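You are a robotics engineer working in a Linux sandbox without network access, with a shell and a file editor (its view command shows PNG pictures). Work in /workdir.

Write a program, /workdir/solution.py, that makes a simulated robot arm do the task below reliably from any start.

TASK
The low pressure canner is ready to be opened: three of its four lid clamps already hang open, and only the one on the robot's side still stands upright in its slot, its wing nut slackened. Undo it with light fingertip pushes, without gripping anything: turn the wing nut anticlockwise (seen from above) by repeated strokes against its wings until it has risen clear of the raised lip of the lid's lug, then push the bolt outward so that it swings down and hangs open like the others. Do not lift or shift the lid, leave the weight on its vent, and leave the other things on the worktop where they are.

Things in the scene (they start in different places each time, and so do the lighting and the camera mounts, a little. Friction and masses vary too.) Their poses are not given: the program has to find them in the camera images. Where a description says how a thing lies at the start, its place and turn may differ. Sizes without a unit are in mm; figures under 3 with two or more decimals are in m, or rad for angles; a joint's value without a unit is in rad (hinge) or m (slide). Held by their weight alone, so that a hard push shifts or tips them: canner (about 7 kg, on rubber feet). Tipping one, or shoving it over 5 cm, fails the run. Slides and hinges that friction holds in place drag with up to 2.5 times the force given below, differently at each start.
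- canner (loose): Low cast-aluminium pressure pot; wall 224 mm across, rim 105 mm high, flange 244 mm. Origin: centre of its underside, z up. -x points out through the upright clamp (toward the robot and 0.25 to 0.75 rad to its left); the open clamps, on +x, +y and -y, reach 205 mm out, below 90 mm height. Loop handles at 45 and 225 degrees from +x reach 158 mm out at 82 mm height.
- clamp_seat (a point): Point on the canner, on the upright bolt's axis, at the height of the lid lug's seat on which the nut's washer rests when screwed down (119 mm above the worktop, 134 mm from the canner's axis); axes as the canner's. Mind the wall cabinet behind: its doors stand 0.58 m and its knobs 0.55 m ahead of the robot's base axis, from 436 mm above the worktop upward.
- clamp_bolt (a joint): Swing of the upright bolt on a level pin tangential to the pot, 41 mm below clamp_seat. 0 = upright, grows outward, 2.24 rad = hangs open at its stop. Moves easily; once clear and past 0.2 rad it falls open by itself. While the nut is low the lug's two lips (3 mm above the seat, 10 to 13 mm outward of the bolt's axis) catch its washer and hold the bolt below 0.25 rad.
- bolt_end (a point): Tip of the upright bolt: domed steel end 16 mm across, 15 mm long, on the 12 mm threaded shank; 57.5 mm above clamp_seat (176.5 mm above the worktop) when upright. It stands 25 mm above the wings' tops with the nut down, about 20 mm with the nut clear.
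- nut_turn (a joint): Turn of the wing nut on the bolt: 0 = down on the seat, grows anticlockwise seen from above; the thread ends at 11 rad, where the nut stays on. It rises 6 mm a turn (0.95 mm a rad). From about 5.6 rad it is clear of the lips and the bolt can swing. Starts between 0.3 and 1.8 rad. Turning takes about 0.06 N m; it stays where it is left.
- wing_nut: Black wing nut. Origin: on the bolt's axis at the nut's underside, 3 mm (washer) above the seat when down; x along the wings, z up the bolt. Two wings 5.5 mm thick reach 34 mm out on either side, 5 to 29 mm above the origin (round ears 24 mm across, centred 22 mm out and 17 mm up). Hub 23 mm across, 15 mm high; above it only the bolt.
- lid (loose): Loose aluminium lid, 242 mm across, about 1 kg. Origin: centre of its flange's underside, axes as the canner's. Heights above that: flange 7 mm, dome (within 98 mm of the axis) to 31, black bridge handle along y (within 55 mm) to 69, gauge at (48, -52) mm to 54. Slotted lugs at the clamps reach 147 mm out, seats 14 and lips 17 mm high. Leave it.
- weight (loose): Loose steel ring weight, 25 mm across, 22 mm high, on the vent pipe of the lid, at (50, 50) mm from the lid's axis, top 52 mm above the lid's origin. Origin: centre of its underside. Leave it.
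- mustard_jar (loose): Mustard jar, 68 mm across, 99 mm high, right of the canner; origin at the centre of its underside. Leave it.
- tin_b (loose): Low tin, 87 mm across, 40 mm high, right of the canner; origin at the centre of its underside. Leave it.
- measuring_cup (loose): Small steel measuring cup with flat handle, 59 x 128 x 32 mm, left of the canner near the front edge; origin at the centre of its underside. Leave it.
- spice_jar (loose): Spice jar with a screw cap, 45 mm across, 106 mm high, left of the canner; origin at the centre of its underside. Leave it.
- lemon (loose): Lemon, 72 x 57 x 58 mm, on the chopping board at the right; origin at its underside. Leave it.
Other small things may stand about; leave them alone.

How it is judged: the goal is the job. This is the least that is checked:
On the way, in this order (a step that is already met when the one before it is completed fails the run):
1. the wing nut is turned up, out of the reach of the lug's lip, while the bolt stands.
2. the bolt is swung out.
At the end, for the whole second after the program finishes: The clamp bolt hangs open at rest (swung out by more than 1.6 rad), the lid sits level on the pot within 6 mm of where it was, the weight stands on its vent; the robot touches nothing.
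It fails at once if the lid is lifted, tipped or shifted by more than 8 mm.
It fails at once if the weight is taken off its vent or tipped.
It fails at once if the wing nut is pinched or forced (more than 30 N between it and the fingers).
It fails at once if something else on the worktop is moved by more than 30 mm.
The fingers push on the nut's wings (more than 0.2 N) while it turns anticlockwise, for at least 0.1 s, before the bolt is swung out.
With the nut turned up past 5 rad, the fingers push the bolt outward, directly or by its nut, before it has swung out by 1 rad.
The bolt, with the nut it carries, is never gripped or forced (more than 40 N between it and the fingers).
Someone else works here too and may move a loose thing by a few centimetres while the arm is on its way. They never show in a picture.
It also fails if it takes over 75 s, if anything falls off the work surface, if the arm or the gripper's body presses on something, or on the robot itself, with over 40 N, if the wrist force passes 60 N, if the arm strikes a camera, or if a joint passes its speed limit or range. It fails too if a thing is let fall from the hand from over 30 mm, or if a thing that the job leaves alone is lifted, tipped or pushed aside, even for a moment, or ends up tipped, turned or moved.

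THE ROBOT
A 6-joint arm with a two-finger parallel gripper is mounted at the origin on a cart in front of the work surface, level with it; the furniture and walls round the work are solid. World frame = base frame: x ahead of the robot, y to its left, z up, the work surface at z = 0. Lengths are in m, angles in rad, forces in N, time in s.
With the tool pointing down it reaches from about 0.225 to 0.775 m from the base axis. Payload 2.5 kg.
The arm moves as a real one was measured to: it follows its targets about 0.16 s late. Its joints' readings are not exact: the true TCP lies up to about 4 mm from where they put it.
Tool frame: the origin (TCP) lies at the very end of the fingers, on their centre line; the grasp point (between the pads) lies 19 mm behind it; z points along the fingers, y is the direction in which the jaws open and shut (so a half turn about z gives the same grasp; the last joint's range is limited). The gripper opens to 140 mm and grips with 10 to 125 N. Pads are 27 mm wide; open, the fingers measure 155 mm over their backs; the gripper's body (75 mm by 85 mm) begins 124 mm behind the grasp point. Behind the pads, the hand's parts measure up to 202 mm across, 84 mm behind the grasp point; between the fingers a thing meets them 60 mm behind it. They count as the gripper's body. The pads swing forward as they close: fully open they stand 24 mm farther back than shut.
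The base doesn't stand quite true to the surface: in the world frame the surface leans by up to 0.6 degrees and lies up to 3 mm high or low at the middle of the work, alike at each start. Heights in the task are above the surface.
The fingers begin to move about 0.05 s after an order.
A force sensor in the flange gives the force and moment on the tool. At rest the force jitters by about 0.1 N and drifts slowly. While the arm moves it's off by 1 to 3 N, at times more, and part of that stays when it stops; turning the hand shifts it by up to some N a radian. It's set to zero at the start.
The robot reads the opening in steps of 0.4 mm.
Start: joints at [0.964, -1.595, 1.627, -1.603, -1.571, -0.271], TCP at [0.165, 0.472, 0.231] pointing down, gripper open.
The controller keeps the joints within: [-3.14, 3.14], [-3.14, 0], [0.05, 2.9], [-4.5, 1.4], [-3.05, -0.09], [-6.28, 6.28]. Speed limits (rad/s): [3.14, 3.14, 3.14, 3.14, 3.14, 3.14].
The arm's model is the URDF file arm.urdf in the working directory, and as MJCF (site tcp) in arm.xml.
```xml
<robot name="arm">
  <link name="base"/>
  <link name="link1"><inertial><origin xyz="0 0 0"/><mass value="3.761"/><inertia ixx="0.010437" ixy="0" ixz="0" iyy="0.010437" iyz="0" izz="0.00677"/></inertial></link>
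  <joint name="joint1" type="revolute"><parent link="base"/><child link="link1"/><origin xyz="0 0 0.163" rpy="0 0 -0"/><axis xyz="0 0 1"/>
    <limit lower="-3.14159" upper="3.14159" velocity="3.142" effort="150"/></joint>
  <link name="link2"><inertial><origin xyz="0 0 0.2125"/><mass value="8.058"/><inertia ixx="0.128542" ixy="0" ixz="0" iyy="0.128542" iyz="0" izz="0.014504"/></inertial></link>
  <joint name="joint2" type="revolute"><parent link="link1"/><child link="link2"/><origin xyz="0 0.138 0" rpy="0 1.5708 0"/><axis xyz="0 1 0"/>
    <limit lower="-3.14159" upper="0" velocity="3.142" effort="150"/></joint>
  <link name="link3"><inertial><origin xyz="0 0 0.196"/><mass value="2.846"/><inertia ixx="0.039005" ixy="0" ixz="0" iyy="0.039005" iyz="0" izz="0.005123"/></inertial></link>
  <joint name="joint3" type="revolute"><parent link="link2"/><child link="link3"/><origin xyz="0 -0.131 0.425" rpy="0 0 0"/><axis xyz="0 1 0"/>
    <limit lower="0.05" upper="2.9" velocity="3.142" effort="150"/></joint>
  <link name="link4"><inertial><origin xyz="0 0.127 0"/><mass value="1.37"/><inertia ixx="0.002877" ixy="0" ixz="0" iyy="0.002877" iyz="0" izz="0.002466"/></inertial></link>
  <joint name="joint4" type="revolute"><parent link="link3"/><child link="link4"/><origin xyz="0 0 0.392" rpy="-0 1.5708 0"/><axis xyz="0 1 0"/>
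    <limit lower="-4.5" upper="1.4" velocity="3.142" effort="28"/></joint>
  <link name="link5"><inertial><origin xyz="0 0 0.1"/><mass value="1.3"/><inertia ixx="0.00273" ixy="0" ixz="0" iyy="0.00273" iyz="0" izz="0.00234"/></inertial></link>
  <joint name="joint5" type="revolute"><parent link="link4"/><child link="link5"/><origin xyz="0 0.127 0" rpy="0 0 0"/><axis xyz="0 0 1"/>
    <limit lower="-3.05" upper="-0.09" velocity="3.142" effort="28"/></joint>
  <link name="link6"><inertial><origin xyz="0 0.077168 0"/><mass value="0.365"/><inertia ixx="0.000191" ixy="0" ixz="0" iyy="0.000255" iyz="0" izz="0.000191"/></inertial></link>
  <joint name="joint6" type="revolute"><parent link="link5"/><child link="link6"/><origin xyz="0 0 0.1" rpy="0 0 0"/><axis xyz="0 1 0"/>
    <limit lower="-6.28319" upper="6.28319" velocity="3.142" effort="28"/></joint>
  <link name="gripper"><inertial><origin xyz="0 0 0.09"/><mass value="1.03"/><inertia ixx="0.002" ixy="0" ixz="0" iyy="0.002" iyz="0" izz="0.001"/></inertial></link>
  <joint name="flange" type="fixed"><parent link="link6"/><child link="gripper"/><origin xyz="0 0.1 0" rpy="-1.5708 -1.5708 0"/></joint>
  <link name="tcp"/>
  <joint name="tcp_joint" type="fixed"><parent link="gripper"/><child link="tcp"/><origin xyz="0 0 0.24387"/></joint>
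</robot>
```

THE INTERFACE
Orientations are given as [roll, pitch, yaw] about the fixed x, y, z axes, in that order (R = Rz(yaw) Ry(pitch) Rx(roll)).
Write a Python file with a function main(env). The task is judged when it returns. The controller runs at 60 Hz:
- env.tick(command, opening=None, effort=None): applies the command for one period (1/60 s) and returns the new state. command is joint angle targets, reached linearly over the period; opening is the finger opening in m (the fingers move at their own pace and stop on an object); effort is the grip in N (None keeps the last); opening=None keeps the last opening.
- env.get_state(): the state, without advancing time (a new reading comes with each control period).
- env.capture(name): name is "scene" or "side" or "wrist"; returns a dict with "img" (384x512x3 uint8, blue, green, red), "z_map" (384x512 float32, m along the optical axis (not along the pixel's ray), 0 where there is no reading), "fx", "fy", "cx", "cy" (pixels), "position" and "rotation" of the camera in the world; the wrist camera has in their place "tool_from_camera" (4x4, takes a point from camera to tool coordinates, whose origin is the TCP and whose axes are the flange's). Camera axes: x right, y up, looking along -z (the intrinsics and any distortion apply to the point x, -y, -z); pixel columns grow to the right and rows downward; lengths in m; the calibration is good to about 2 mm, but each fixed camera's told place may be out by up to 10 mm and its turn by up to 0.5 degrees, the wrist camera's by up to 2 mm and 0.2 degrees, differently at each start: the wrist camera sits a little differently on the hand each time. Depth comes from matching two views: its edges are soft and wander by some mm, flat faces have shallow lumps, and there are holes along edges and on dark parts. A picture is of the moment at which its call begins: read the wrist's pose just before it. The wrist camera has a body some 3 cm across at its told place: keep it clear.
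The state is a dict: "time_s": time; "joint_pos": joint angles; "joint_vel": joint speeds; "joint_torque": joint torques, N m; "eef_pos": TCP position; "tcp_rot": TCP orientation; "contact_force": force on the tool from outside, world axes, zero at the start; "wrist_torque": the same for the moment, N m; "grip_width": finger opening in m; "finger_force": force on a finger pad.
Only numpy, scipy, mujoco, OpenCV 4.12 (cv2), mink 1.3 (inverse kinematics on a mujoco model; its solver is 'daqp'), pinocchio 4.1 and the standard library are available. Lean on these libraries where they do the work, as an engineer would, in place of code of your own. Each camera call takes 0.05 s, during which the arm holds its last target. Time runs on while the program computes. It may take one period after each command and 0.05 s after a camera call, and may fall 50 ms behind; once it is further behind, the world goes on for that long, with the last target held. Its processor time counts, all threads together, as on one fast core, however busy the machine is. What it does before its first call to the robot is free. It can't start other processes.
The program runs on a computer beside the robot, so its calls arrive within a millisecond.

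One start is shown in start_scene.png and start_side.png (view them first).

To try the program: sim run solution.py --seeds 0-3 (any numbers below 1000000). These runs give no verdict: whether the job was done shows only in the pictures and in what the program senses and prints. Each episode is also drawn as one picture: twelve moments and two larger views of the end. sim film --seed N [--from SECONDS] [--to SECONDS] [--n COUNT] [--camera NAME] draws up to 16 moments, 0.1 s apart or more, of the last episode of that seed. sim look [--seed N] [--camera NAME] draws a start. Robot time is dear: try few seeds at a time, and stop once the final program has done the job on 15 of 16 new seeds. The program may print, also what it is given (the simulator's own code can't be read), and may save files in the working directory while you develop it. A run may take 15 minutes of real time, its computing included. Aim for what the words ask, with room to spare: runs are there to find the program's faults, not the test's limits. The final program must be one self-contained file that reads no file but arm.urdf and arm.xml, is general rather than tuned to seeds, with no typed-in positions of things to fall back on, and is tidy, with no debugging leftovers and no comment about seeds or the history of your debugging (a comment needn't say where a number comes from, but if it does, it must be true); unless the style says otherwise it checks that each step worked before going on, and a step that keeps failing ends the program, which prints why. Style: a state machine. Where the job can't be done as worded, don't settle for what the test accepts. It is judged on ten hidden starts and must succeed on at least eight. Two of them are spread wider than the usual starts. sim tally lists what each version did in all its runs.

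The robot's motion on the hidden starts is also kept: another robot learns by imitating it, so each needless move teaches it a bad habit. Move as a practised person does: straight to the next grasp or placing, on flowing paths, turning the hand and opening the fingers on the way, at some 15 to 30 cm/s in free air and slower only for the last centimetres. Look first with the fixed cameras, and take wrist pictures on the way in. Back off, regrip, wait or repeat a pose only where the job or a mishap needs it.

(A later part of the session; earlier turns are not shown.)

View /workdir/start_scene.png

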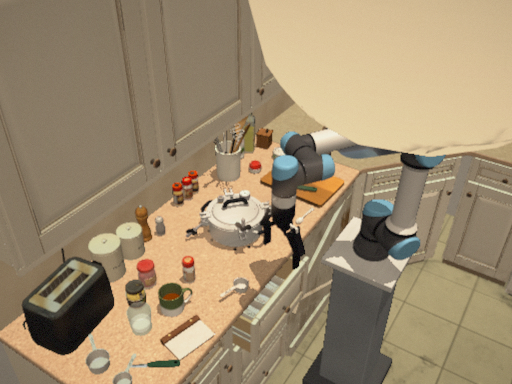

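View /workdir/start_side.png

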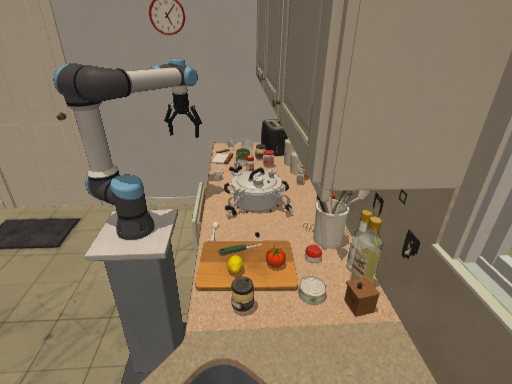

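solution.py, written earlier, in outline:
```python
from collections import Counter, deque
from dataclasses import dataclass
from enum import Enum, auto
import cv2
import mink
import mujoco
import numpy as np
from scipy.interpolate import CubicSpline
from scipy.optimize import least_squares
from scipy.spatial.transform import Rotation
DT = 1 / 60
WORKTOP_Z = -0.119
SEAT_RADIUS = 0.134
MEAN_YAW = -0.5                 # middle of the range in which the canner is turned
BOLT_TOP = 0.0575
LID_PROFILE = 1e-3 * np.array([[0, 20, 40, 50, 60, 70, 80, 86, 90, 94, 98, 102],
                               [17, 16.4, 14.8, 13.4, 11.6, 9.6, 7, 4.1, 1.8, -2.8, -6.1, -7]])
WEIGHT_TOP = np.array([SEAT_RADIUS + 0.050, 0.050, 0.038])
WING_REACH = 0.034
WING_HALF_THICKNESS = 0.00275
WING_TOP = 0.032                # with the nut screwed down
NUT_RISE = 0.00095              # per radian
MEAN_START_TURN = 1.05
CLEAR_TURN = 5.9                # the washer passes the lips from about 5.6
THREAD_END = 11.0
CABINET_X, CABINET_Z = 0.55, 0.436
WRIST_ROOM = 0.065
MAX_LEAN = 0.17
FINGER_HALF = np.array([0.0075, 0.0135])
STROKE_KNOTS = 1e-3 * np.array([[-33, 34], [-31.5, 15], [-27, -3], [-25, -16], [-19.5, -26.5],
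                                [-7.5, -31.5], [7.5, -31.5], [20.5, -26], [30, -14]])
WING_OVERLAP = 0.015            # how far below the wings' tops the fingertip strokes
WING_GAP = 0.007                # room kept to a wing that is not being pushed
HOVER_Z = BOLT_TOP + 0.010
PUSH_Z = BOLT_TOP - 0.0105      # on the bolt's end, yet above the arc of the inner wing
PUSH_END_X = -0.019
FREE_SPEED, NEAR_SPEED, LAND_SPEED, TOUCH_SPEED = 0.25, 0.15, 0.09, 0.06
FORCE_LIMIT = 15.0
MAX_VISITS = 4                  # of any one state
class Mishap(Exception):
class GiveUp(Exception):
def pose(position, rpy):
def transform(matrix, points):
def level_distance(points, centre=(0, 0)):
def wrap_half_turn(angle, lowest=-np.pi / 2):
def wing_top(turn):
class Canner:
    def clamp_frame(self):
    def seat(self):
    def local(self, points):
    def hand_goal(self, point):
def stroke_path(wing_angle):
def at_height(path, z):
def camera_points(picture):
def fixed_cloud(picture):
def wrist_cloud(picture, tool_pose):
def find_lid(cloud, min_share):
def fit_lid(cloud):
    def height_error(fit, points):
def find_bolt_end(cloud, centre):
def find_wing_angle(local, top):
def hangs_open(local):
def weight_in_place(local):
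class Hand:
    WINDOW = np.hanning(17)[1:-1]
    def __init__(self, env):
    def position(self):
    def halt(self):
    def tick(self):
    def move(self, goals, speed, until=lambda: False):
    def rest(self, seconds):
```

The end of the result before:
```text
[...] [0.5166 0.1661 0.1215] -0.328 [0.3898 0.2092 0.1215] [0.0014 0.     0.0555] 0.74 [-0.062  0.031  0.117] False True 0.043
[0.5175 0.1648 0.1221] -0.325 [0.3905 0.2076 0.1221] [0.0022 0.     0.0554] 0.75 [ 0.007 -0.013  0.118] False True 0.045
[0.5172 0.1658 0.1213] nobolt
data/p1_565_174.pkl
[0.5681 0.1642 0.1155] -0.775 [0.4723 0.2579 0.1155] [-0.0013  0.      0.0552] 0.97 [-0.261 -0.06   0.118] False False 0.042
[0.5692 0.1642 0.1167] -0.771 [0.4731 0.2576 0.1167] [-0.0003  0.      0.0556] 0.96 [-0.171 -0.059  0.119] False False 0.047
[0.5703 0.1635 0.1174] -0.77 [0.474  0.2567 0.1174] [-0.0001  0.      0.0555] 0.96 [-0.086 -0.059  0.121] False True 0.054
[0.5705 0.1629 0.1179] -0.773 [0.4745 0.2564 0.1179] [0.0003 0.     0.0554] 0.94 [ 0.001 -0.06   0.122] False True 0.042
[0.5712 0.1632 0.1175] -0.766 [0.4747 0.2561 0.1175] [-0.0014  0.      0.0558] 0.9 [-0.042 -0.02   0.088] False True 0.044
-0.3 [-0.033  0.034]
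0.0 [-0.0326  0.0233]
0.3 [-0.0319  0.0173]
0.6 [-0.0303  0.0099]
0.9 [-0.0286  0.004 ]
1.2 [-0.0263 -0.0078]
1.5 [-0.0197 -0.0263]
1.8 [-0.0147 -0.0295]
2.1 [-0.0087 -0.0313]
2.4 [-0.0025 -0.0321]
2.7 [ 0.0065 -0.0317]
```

```bash
cd /workdir; cat > rec_tail.py <<'E'

_main=main
class Rec:
    def __init__(s,e): s.e=e;s.log=[];s.pics=[]
    def get_state(s): return s.e.get_state()
    def tick(s,q,**k):
        r=s.e.tick(q,**k);s.log.append(r);return r
    def capture(s,n):
        st=s.e.get_state();c=s.e.capture(n);s.pics.append((n,st,c));return c
def main(env):
    import pickle
    r=Rec(env);job=Job(r)
    try: job.run()
    except GiveUp as e: print('stopped',e)
    n='data/r_%d_%d.pkl'%tuple(job.canner.seat[:2]*1000);print(n,round(job.canner.yaw,2))
    pickle.dump(dict(log=r.log,pics=r.pics,centre=job.canner.centre,yaw=job.canner.yaw,before=job.lid_before),open(n,'wb'))
E
cat > an.py <<'E'
from solution import *
import pickle,sys
rows=[]
for f in sys.argv[2:]:
    d=pickle.load(open(f,'rb'));C=Canner(d['centre'],d['yaw']);R=C.clamp_frame[:3,:3];print(f)
    L=d['log'];k=int(sys.argv[1])
    if k:
      for i in range(1,len(L)-k,k):
        s=L[i];print('%.2f'%s['time_s'],(C.local(s['eef_pos'])*1000).round(1),(np.mean([x['contact_force'] for x in L[i:i+k]],0)@R).round(1),round(np.linalg.norm(s['eef_pos']-L[i-1]['eef_pos'])/(s['time_s']-L[i-1]['time_s']),3))
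    row=[]
    for n,s,c in d['pics']:
        if n!='wrist':continue
        cl=wrist_cloud(c,pose(s['eef_pos'],s['tcp_rot']));ce=fit_lid(cl);b=find_bolt_end(cl,C.centre)
        print(' pic %.2f'%s['time_s'],(C.local(s['eef_pos'])*1000).round(),'lid',ce is not None and (C.local(ce)*1000).round(1),'bolt',b is not None and (C.local(b)*1000).round(1),find_wing_angle(C.local(cl),wing_top(3)))
        T=np.linalg.inv(pose(s['eef_pos'],s['tcp_rot'])@c['tool_from_camera']);p=transform(T,C.seat)
        u,v=c['cx']-c['fx']*p[0]/p[2],c['cy']+c['fy']*p[1]/p[2]
        row.append(cv2.resize(cv2.getRectSubPix(c['img'],(140,140),(float(u),float(v))),(280,280),interpolation=cv2.INTER_CUBIC))
    rows.append(np.hstack(row))
w=max(r.shape[1] for r in rows)
cv2.imwrite('pics/a.png',np.vstack([np.pad(r,((0,0),(0,w-r.shape[1]),(0,0))) for r in rows]))
E
cat solution.py rec_tail.py > rec.py; sim run rec.py --seeds 1-2; python an.py 6 data/r_*
```

View /workdir/pics/a.png

```text
seed 1: ran (10.74 s, 0.12 s of it while the program computed)
  peaks (forces smoothed over 0.04 s; joint_speed as a share of its limit): {'wrist_N': 6.16, 'joint_speed': 0.22}
  printed:
    stroke from a turn of 0.68 rad
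    stroke from a turn of 3.20 rad
    nut clear at a turn of 6.27 rad
    done: the bolt hangs open; lid and weight are in place
    data/r_389_206.pkl -0.32
seed 2: ran (11.34 s, 0.14 s of it while the program computed)
  peaks (forces smoothed over 0.04 s; joint_speed as a share of its limit): {'wrist_N': 4.9, 'joint_speed': 0.2}
  printed:
    stroke from a turn of 0.91 rad
    stroke from a turn of 3.11 rad
    nut clear at a turn of 6.27 rad
    done: the bolt hangs open; lid and weight are in place
    data/r_474_256.pkl -0.77
seed 1 drawn, picture: /workdir/pics/film_7_1.png
seed 2 drawn, picture: /workdir/pics/film_7_2.png
2 run
data/r_389_206.pkl
0.13 [-296.8  181.9  109.7] [-0.1  0.2 -0.2] 0.0
0.23 [-296.5  181.8  109.6] [-1.   1.1 -0.1] 0.009
0.33 [-292.3  179.4  108.9] [-1.5  1.   0.4] 0.09
0.43 [-279.2  172.1  106.8] [-1.1  1.4  0.6] 0.189
0.53 [-260.5  161.7  103.8] [-0.7  1.7  0.5] 0.231
0.63 [-239.8  150.   100.4] [-0.5  0.7 -1.5] 0.245
0.73 [-218.6  138.    96.9] [-0.6  0.9 -1.2] 0.249
0.83 [-197.2  125.9   93.4] [-0.9  0.3 -0.2] 0.25
0.93 [-175.9  113.8   89.9] [-0.3  0.1  0.3] 0.25
1.03 [-154.5  101.6   86.3] [-1.2 -0.4  0.4] 0.25
1.18 [-122.8   83.5   81.1] [-0.1 -0.1 -0.1] 0.243
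1.28 [-107.    74.3   78.4] [-0.3  0.5  1.2] 0.184
1.38 [-90.7  64.1  75.7] [ 1.   1.3 -0.6] 0.196
1.48 [-76.9  52.9  73.1] [-0.1  0.6  0.1] 0.17
1.63 [-61.5  36.2  70. ] [-0.8  0.3 -0.3] 0.128
1.73 [-54.4  27.9  68.4] [-1.   0.5  0.7] 0.113
1.83 [-46.8  20.2  64.4] [-0.1  0.2  2.1] 0.116
1.93 [-39.8  16.   55.6] [0.4 0.9 0.3] 0.127
2.03 [-34.7  14.1  44.5] [ 0.3  0.7 -0.3] 0.119
2.13 [-32.2  13.3  34.2] [ 0.1  1.1 -0.8] 0.099
2.23 [-31.3  12.4  25.5] [ 0.7  1.6 -0.3] 0.08
2.33 [-30.6   9.7  20. ] [ 0.1  1.1 -0.1] 0.053
2.43 [-29.4   5.1  18. ] [-0.2  0.7 -0.2] 0.054
2.53 [-28.4  -0.4  17.4] [-0.2  1.2 -0.2] 0.058
2.63 [-27.4  -6.2  17.2] [-0.2  3.   0.4] 0.059
2.73 [-26.2 -11.7  17.2] [-1.3  2.7  0.5] 0.059
2.83 [-24.1 -17.3  17.1] [-2.   2.   0.1] 0.059
2.93 [-20.6 -21.8  17.1] [-2.4  1.6  0.2] 0.057
3.03 [-15.9 -25.   17.1] [-1.8  2.   0.2] 0.057
3.18 [ -7.7 -27.5  17.1] [-3.8  2.8  1.7] 0.057
3.28 [ -3.6 -28.   17.1] [-6.   2.4  1.9] 0.044
3.38 [  1.3 -27.9  17. ] [-5.3  1.2  1. ] 0.053
3.48 [  6.8 -27.2  16.9] [-4.9  0.3 -0.6] 0.057
3.58 [ 12.3 -25.6  16.9] [-3.7 -1.  -1. ] 0.059
3.68 [ 17.4 -22.8  16.9] [-3.  -1.3 -1. ] 0.058
3.78 [ 21.8 -19.   16.9] [-2.7 -1.4 -0.8] 0.059
3.88 [ 25.6 -15.4  17. ] [-2.9 -2.3 -0.9] 0.042
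3.98 [ 28.1 -14.7  17.9] [ 0.1  1.4 -0.8] 0.025
4.08 [ 27.2 -18.2  21.4] [ 1.   0.8 -0.6] 0.078
4.18 [ 21.  -24.3  27.2] [ 1.1 -0.4 -0.3] 0.12
4.28 [ 10.5 -28.8  33.3] [ 0.7 -0.1  0.4] 0.135
4.38 [ -2.3 -29.9  37.8] [-0.1  0.4  0.6] 0.139
4.53 [-19.1 -24.6  40.7] [ 0.6 -0.3  0.5] 0.095
4.63 [-26.  -16.8  41.1] [ 0.6 -0.5 -0.3] 0.116
4.73 [-30.   -4.8  41.4] [0.3 0.5 0.4] 0.135
4.83 [-31.5   8.3  41.3] [0.2 1.  0.7] 0.124
4.93 [-32.   17.3  38.7] [-0.  -0.1  0.8] 0.078
5.03 [-32.3  20.7  32.4] [-0.2  1.   0.3] 0.073
5.13 [-32.3  20.6  25.7] [0.1 1.4 0.3] 0.061
5.23 [-31.9  17.6  21.9] [-0.5  1.8  0.1] 0.048
5.33 [-31.   12.9  20.6] [-2.4  2.8  2.1] 0.046
5.43 [-29.7   7.6  20.3] [-2.2  2.7  2.8] 0.058
5.53 [-28.2   1.9  20.3] [0.2 4.3 1.5] 0.059
5.63 [-26.9  -3.9  20.2] [-0.3  3.7 -0.2] 0.06
5.73 [-25.9  -9.9  20.2] [-0.6  3.5  0. ] 0.061
5.83 [-24.6 -15.7  20.2] [-1.7  1.8 -0.1] 0.061
5.93 [-22.4 -21.2  20. ] [-2.6  1.6 -0.2] 0.058
6.03 [-18.8 -25.6  20. ] [-1.4  1.9  0.5] 0.057
6.13 [-14.1 -28.7  20. ] [-2.3  2.3  0.1] 0.057
6.28 [ -5.9 -31.   20. ] [-4.4  3.   0.7] 0.055
6.38 [ -1.7 -31.4  20. ] [-4.6  2.6  0.7] 0.043
6.48 [  3.2 -31.4  19.9] [-3.9  1.4  0. ] 0.053
6.58 [  8.7 -30.6  19.9] [-3.9  0.3  0.2] 0.057
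6.68 [ 14.1 -28.8  19.9] [-3.7 -1.5  0.4] 0.058
6.78 [ 19.2 -25.9  19.9] [-3.1 -0.5 -0.8] 0.058
6.88 [ 23.5 -22.1  19.9] [-2.6 -0.9 -0.2] 0.058
6.98 [ 27.3 -18.3  20. ] [-1.  -1.  -0.8] 0.046
7.08 [ 29.9 -17.4  20.9] [-0.4  0.4 -0.5] 0.026
7.18 [ 31.1 -18.5  24.5] [-0.1 -0.3 -0.5] 0.052
7.33 [ 31.1 -19.3  33.6] [-0.2 -0.4 -0.1] 0.055
7.43 [ 30.6 -18.6  39.7] [-0.1 -0.1  0.7] 0.064
7.53 [ 30.  -14.9  44.4] [ 0.  -0.1 -0.1] 0.062
7.63 [28.2 -8.7 46.2] [ 1.  -0.   0.3] 0.07
7.73 [24.2 -3.5 46.7] [0.5 0.1 1.2] 0.062
7.83 [18.9 -1.1 46.9] [0.2 0.3 0.1] 0.058
7.93 [13.2 -0.3 47. ] [1.2 0.2 0.8] 0.058
8.03 [ 7.2 -0.1 47. ] [-0.   0.7  0.2] 0.06
8.13 [ 1.2 -0.  47. ] [ 0.8  1.  -0.3] 0.06
8.23 [-4.8  0.  47. ] [-0.3  0.4 -0.1] 0.061
8.33 [-10.7  -0.   47.1] [0.1 0.4 0.1] 0.06
8.43 [-16.1  -0.5  48.7] [ 0.1  0.9 -0.9] 0.057
8.53 [-19.7  -1.8  53.8] [-0.4  1.  -0.7] 0.072
8.63 [-22.3  -3.7  61. ] [-0.2  0.5 -0.5] 0.083
8.73 [-24.5  -5.6  68.7] [0.4 0.6 0. ] 0.078
8.83 [-25.9  -7.   74.2] [-0.3  0.1  0.5] 0.043
8.93 [-26.6  -7.7  76.5] [-0.2  0.4 -0.3] 0.014
9.03 [-26.9  -7.9  77.2] [ 0.1  0.4 -0.4] 0.004
9.13 [-26.9  -8.   77.4] [ 0.2  0.3 -0.3] 0.001
 pic 1.12 [-137.   91.   83.] lid [131.9   2.1  -1.4] bolt [-1.2  3.6 54.3] 0.8580458473090078
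 pic 1.55 [-69.  45.  72.] lid [132.7   1.4  -0.6] bolt [ 0.4  3.4 54.8] 0.8125495000684895
 pic 3.12 [-11. -27.  17.] lid [ 1.34e+02 -0.00e+00 -1.00e-01] bolt [ 2.4  1.2 55.1] 1.3685263146965339
 pic 4.40 [ -5. -30.  38.] lid [134.   0.   0.] bolt [ 2.5  0.  55.3] 0.060342141541162075
 pic 6.22 [-10. -30.  20.] lid [ 1.341e+02  0.000e+00 -1.000e-01] bolt [ 2.3  0.6 55.3] 1.4267453019963254
 pic 7.20 [ 31. -19.  25.] lid [ 1.35e+02  1.00e-01 -1.00e-01] bolt [ 4.1  1.1 55.2] -0.009291535407754348
 pic 9.27 [-27.  -8.  77.] lid [133.6   0.8   0.2] bolt False None
data/r_474_256.pkl
0.13 [-371.8  -62.3  113.4] [-0.2 -0.  -0.2] 0.0
0.23 [-371.5  -62.3  113.4] [-1.  -0.3 -0.5] 0.009
0.33 [-366.6  -61.9  112.7] [-1.6 -0.6 -0.8] 0.09
0.43 [-351.6  -60.7  110.7] [-0.3 -0.2 -0.9] 0.19
0.53 [-330.1  -59.   107.8] [-0.4  0.4  0. ] 0.233
0.63 [-306.3  -57.2  104.5] [-0.6  0.6  0.2] 0.246
0.73 [-281.8  -55.4  101.2] [ 0.4 -0.7  0.3] 0.25
0.83 [-257.1  -53.7   97.8] [ 0.8 -0.5  0.4] 0.251
0.93 [-232.4  -51.9   94.4] [-0.2 -0.4  1.1] 0.251
1.03 [-207.7  -50.2   91. ] [ 0.7 -0.6  0.5] 0.251
1.13 [-182.9  -48.4   87.6] [ 1.  -1.1  0.4] 0.251
1.28 [-149.   -46.2   82.8] [ 0.4 -1.5 -0.9] 0.179
1.38 [-130.8  -44.5   80.4] [ 1.5 -0.8 -1.8] 0.192
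1.48 [-114.1  -40.1   77.9] [ 1.  -0.5 -1.1] 0.16
1.58 [-102.4  -32.2   75.8] [ 0.1 -0.7 -0.5] 0.137
1.68 [-93.6 -22.4  73.9] [ 0.6 -1.2 -1. ] 0.132
1.78 [-85.7 -12.1  72.1] [ 0.4 -0.6 -0.8] 0.132
1.93 [-74.4   3.6  69.4] [-0.7 -0.9 -0.3] 0.128
2.03 [-68.8  11.4  68. ] [ 0.2 -0.6 -0.5] 0.095
2.18 [-58.6  18.1  66.4] [-0.4 -0.3 -0.1] 0.077
2.28 [-52.5  16.4  66.1] [-0.  -0.2  0.5] 0.073
2.38 [-45.5  11.7  64.5] [-0.3 -1.5  0.7] 0.093
2.48 [-38.7   8.5  57.3] [ 0.3 -1.1  0.3] 0.117
2.58 [-33.5   7.1  46.4] [ 0.6 -1.   0.1] 0.121
2.68 [-30.8   6.4  35.8] [ 0.2 -0.4 -0.4] 0.102
2.78 [-29.8   5.7  26.8] [-0.3 -0.8 -1.1] 0.084
2.88 [-29.2   3.4  20.6] [-0.2 -0.4 -0.8] 0.056
2.98 [-28.3  -0.9  18.1] [ 0.7 -0.8 -0.1] 0.052
3.08 [-27.4  -6.3  17.4] [0.3 0.7 0.1] 0.056
3.18 [-26.4 -11.7  17.3] [-0.1  1.3  0.3] 0.054
3.28 [-24.7 -17.3  17.2] [-0.6  0.7  0.3] 0.06
3.38 [-21.9 -22.3  17.2] [-1.4  0.9  0.1] 0.057
3.48 [-17.7 -26.   17.2] [-1.3  1.1  0.5] 0.057
3.58 [-12.5 -28.5  17.2] [-2.4  1.   1. ] 0.058
3.73 [ -5.1 -30.   17.2] [-4.9  0.7  1.2] 0.041
3.83 [ -0.7 -30.4  17.1] [-4.6 -0.2  1.1] 0.049
3.93 [  4.7 -30.1  17. ] [-3.6 -0.7  0. ] 0.056
4.03 [ 10.2 -28.8  16.9] [-2.2 -1.7 -0.1] 0.058
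4.13 [ 15.5 -26.5  16.9] [-3.4 -2.9  0.4] 0.058
4.23 [ 20.3 -23.2  16.9] [-2.  -2.   0.1] 0.058
4.33 [ 24.3 -19.1  16.9] [-1.4 -1.9 -0.2] 0.056
4.43 [ 27.7 -16.5  17.3] [-0.6 -0.3 -0.1] 0.031
4.53 [ 29.  -18.   19.3] [ 1.  -0.   0.1] 0.047
4.63 [ 25.3 -23.4  24. ] [ 1.7 -1.   0.7] 0.103
4.73 [ 16.8 -29.   30.3] [ 1.2 -0.3  0.1] 0.13
4.83 [  4.8 -32.1  35.8] [ 0.7 -1.1  0.2] 0.139
4.98 [-14.2 -29.1  40.1] [-0.4 -1.7 -1.2] 0.114
5.08 [-22.4 -23.9  40.9] [ 0.6 -2.2 -0.8] 0.103
5.18 [-28.1 -13.6  41.3] [ 0.1 -1.3 -0.7] 0.128
5.28 [-30.8  -0.2  41.6] [-0.3 -0.6 -0.5] 0.142
5.38 [-31.9  13.1  41.3] [-0.4 -0.1  0.4] 0.122
5.48 [-32.4  21.2  37.9] [-0.5 -0.8  0.5] 0.075
5.58 [-32.6  23.9  31.2] [-0.2 -0.4 -0. ] 0.071
5.68 [-32.5  23.3  24.7] [ 1.  -0.5  0.1] 0.058
5.78 [-32.2  19.8  21.4] [-0.3  0.1  0.8] 0.049
5.88 [-31.4  15.1  20.5] [-2.8  1.9  1.7] 0.046
5.98 [-30.4   9.7  20.3] [-3.7  1.7  2.8] 0.059
6.08 [-28.9   3.9  20.3] [-0.7  2.7  2.2] 0.06
6.18 [-27.3  -1.8  20.4] [0.6 3.  0.2] 0.061
6.28 [-26.3  -7.8  20.2] [-0.1  2.3 -0.2] 0.061
6.38 [-25.2 -13.7  20.1] [-1.1  1.3 -0.1] 0.06
6.48 [-23.3 -19.4  20.1] [-1.1  0.6 -0.2] 0.06
6.58 [-20.2 -24.3  20. ] [-1.5  0.1 -0.5] 0.058
6.68 [-15.8 -27.8  20.1] [-1.2  1.8 -0.7] 0.057
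6.78 [-10.5 -30.   20.1] [-2.9  1.8  0.6] 0.057
6.93 [ -3.2 -31.4  20. ] [-3.8  0.5  0.7] 0.041
7.03 [  1.4 -31.6  19.9] [-4.  -0.7  0.3] 0.051
7.13 [  6.8 -31.   19.9] [-3.4 -1.2  0.4] 0.057
7.23 [ 12.4 -29.5  19.8] [-3.3 -2.6  0.4] 0.058
7.33 [ 17.6 -27.   19.8] [-3.1 -2.1 -0.3] 0.058
7.43 [ 22.1 -23.4  19.8] [-2.  -2.5 -0.3] 0.058
7.53 [ 26.1 -19.3  19.8] [-1.4 -2.4  0.1] 0.054
7.63 [ 29.2 -17.3  20.3] [-0.  -1.4 -1.3] 0.028
7.73 [ 31.  -18.1  22.8] [-0.1 -1.4 -0.9] 0.042
7.88 [ 31.2 -19.2  31.8] [ 0.5 -1.8 -0.3] 0.059
7.98 [ 30.7 -19.1  37.6] [ 0.2 -1.1  0.6] 0.064
8.08 [ 30.2 -16.5  43.2] [ 0.6 -1.3  1. ] 0.062
8.18 [ 29.  -10.7  45.9] [ 0.5 -1.1  0.1] 0.07
8.28 [25.8 -4.8 46.7] [ 0.5 -0.5 -0.1] 0.066
8.38 [20.8 -1.6 46.9] [ 1.5 -0.4 -0.2] 0.058
8.48 [15.1 -0.5 46.9] [ 1.5 -0.9 -0.2] 0.059
8.58 [ 9.2 -0.1 47. ] [ 1.3 -1.2 -0.4] 0.06
8.68 [ 3.3 -0.  47. ] [ 1.2 -0.7 -1. ] 0.06
8.78 [-2.8  0.  47. ] [ 1.1 -1.   0.2] 0.06
8.88 [-8.8  0.  47. ] [ 0.5 -0.5 -0.8] 0.06
8.98 [-14.4  -0.3  47.8] [ 0.2 -1.  -0.7] 0.055
9.08 [-18.7  -1.3  51.7] [ 0.9 -1.  -0.8] 0.066
9.18 [-21.5  -3.   58.4] [ 0.6 -0.3 -1.3] 0.081
9.28 [-23.9  -5.   66.2] [ 0.5 -0.7  0.2] 0.084
9.38 [-25.6  -6.6  72.8] [ 0.  -0.9  0.5] 0.057
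9.48 [-26.5  -7.5  76.1] [ 0.4 -1.3  0.1] 0.021
9.58 [-26.9  -7.8  77.1] [ 0.4 -1.3  0.1] 0.006
9.68 [-26.9  -7.9  77.4] [ 0.4 -1.1  0.3] 0.002
 pic 1.17 [-175.  -48.   87.] lid [113.7 -16.6  -1.9] bolt [-1.5  0.3 54.5] 0.9527725831569553
 pic 1.87 [-79.  -3.  71.] lid [ 1.333e+02 -1.000e-01 -7.000e-01] bolt [-0.6  0.8 54.8] 0.9602967401762894
 pic 2.12 [-63.  17.  67.] lid [133.1  -0.2  -0.8] bolt [ 0.   1.1 54.9] 0.9337818342190993
 pic 3.62 [-11. -29.  17.] lid [ 1.34e+02 -5.00e-01  1.00e-01] bolt [ 0.8  0.2 55.9] 1.5322680920746985
 pic 4.90 [ -4. -32.  38.] lid [134.  -0.   0.] bolt [ 0.6  0.  55.8] 3.1087859551586234
 pic 6.80 [-10. -30.  20.] lid [ 1.34e+02 -5.00e-01  1.00e-01] bolt [ 1.  -0.  55.9] 1.5620462959739676
 pic 7.78 [ 31. -19.  25.] lid [134.7   0.7   0. ] bolt [ 2.1 -0.1 55.9] -0.016589460665497054
 pic 9.85 [-27.  -8.  77.] lid [133.8   0.4  -0.3] bolt False None
```

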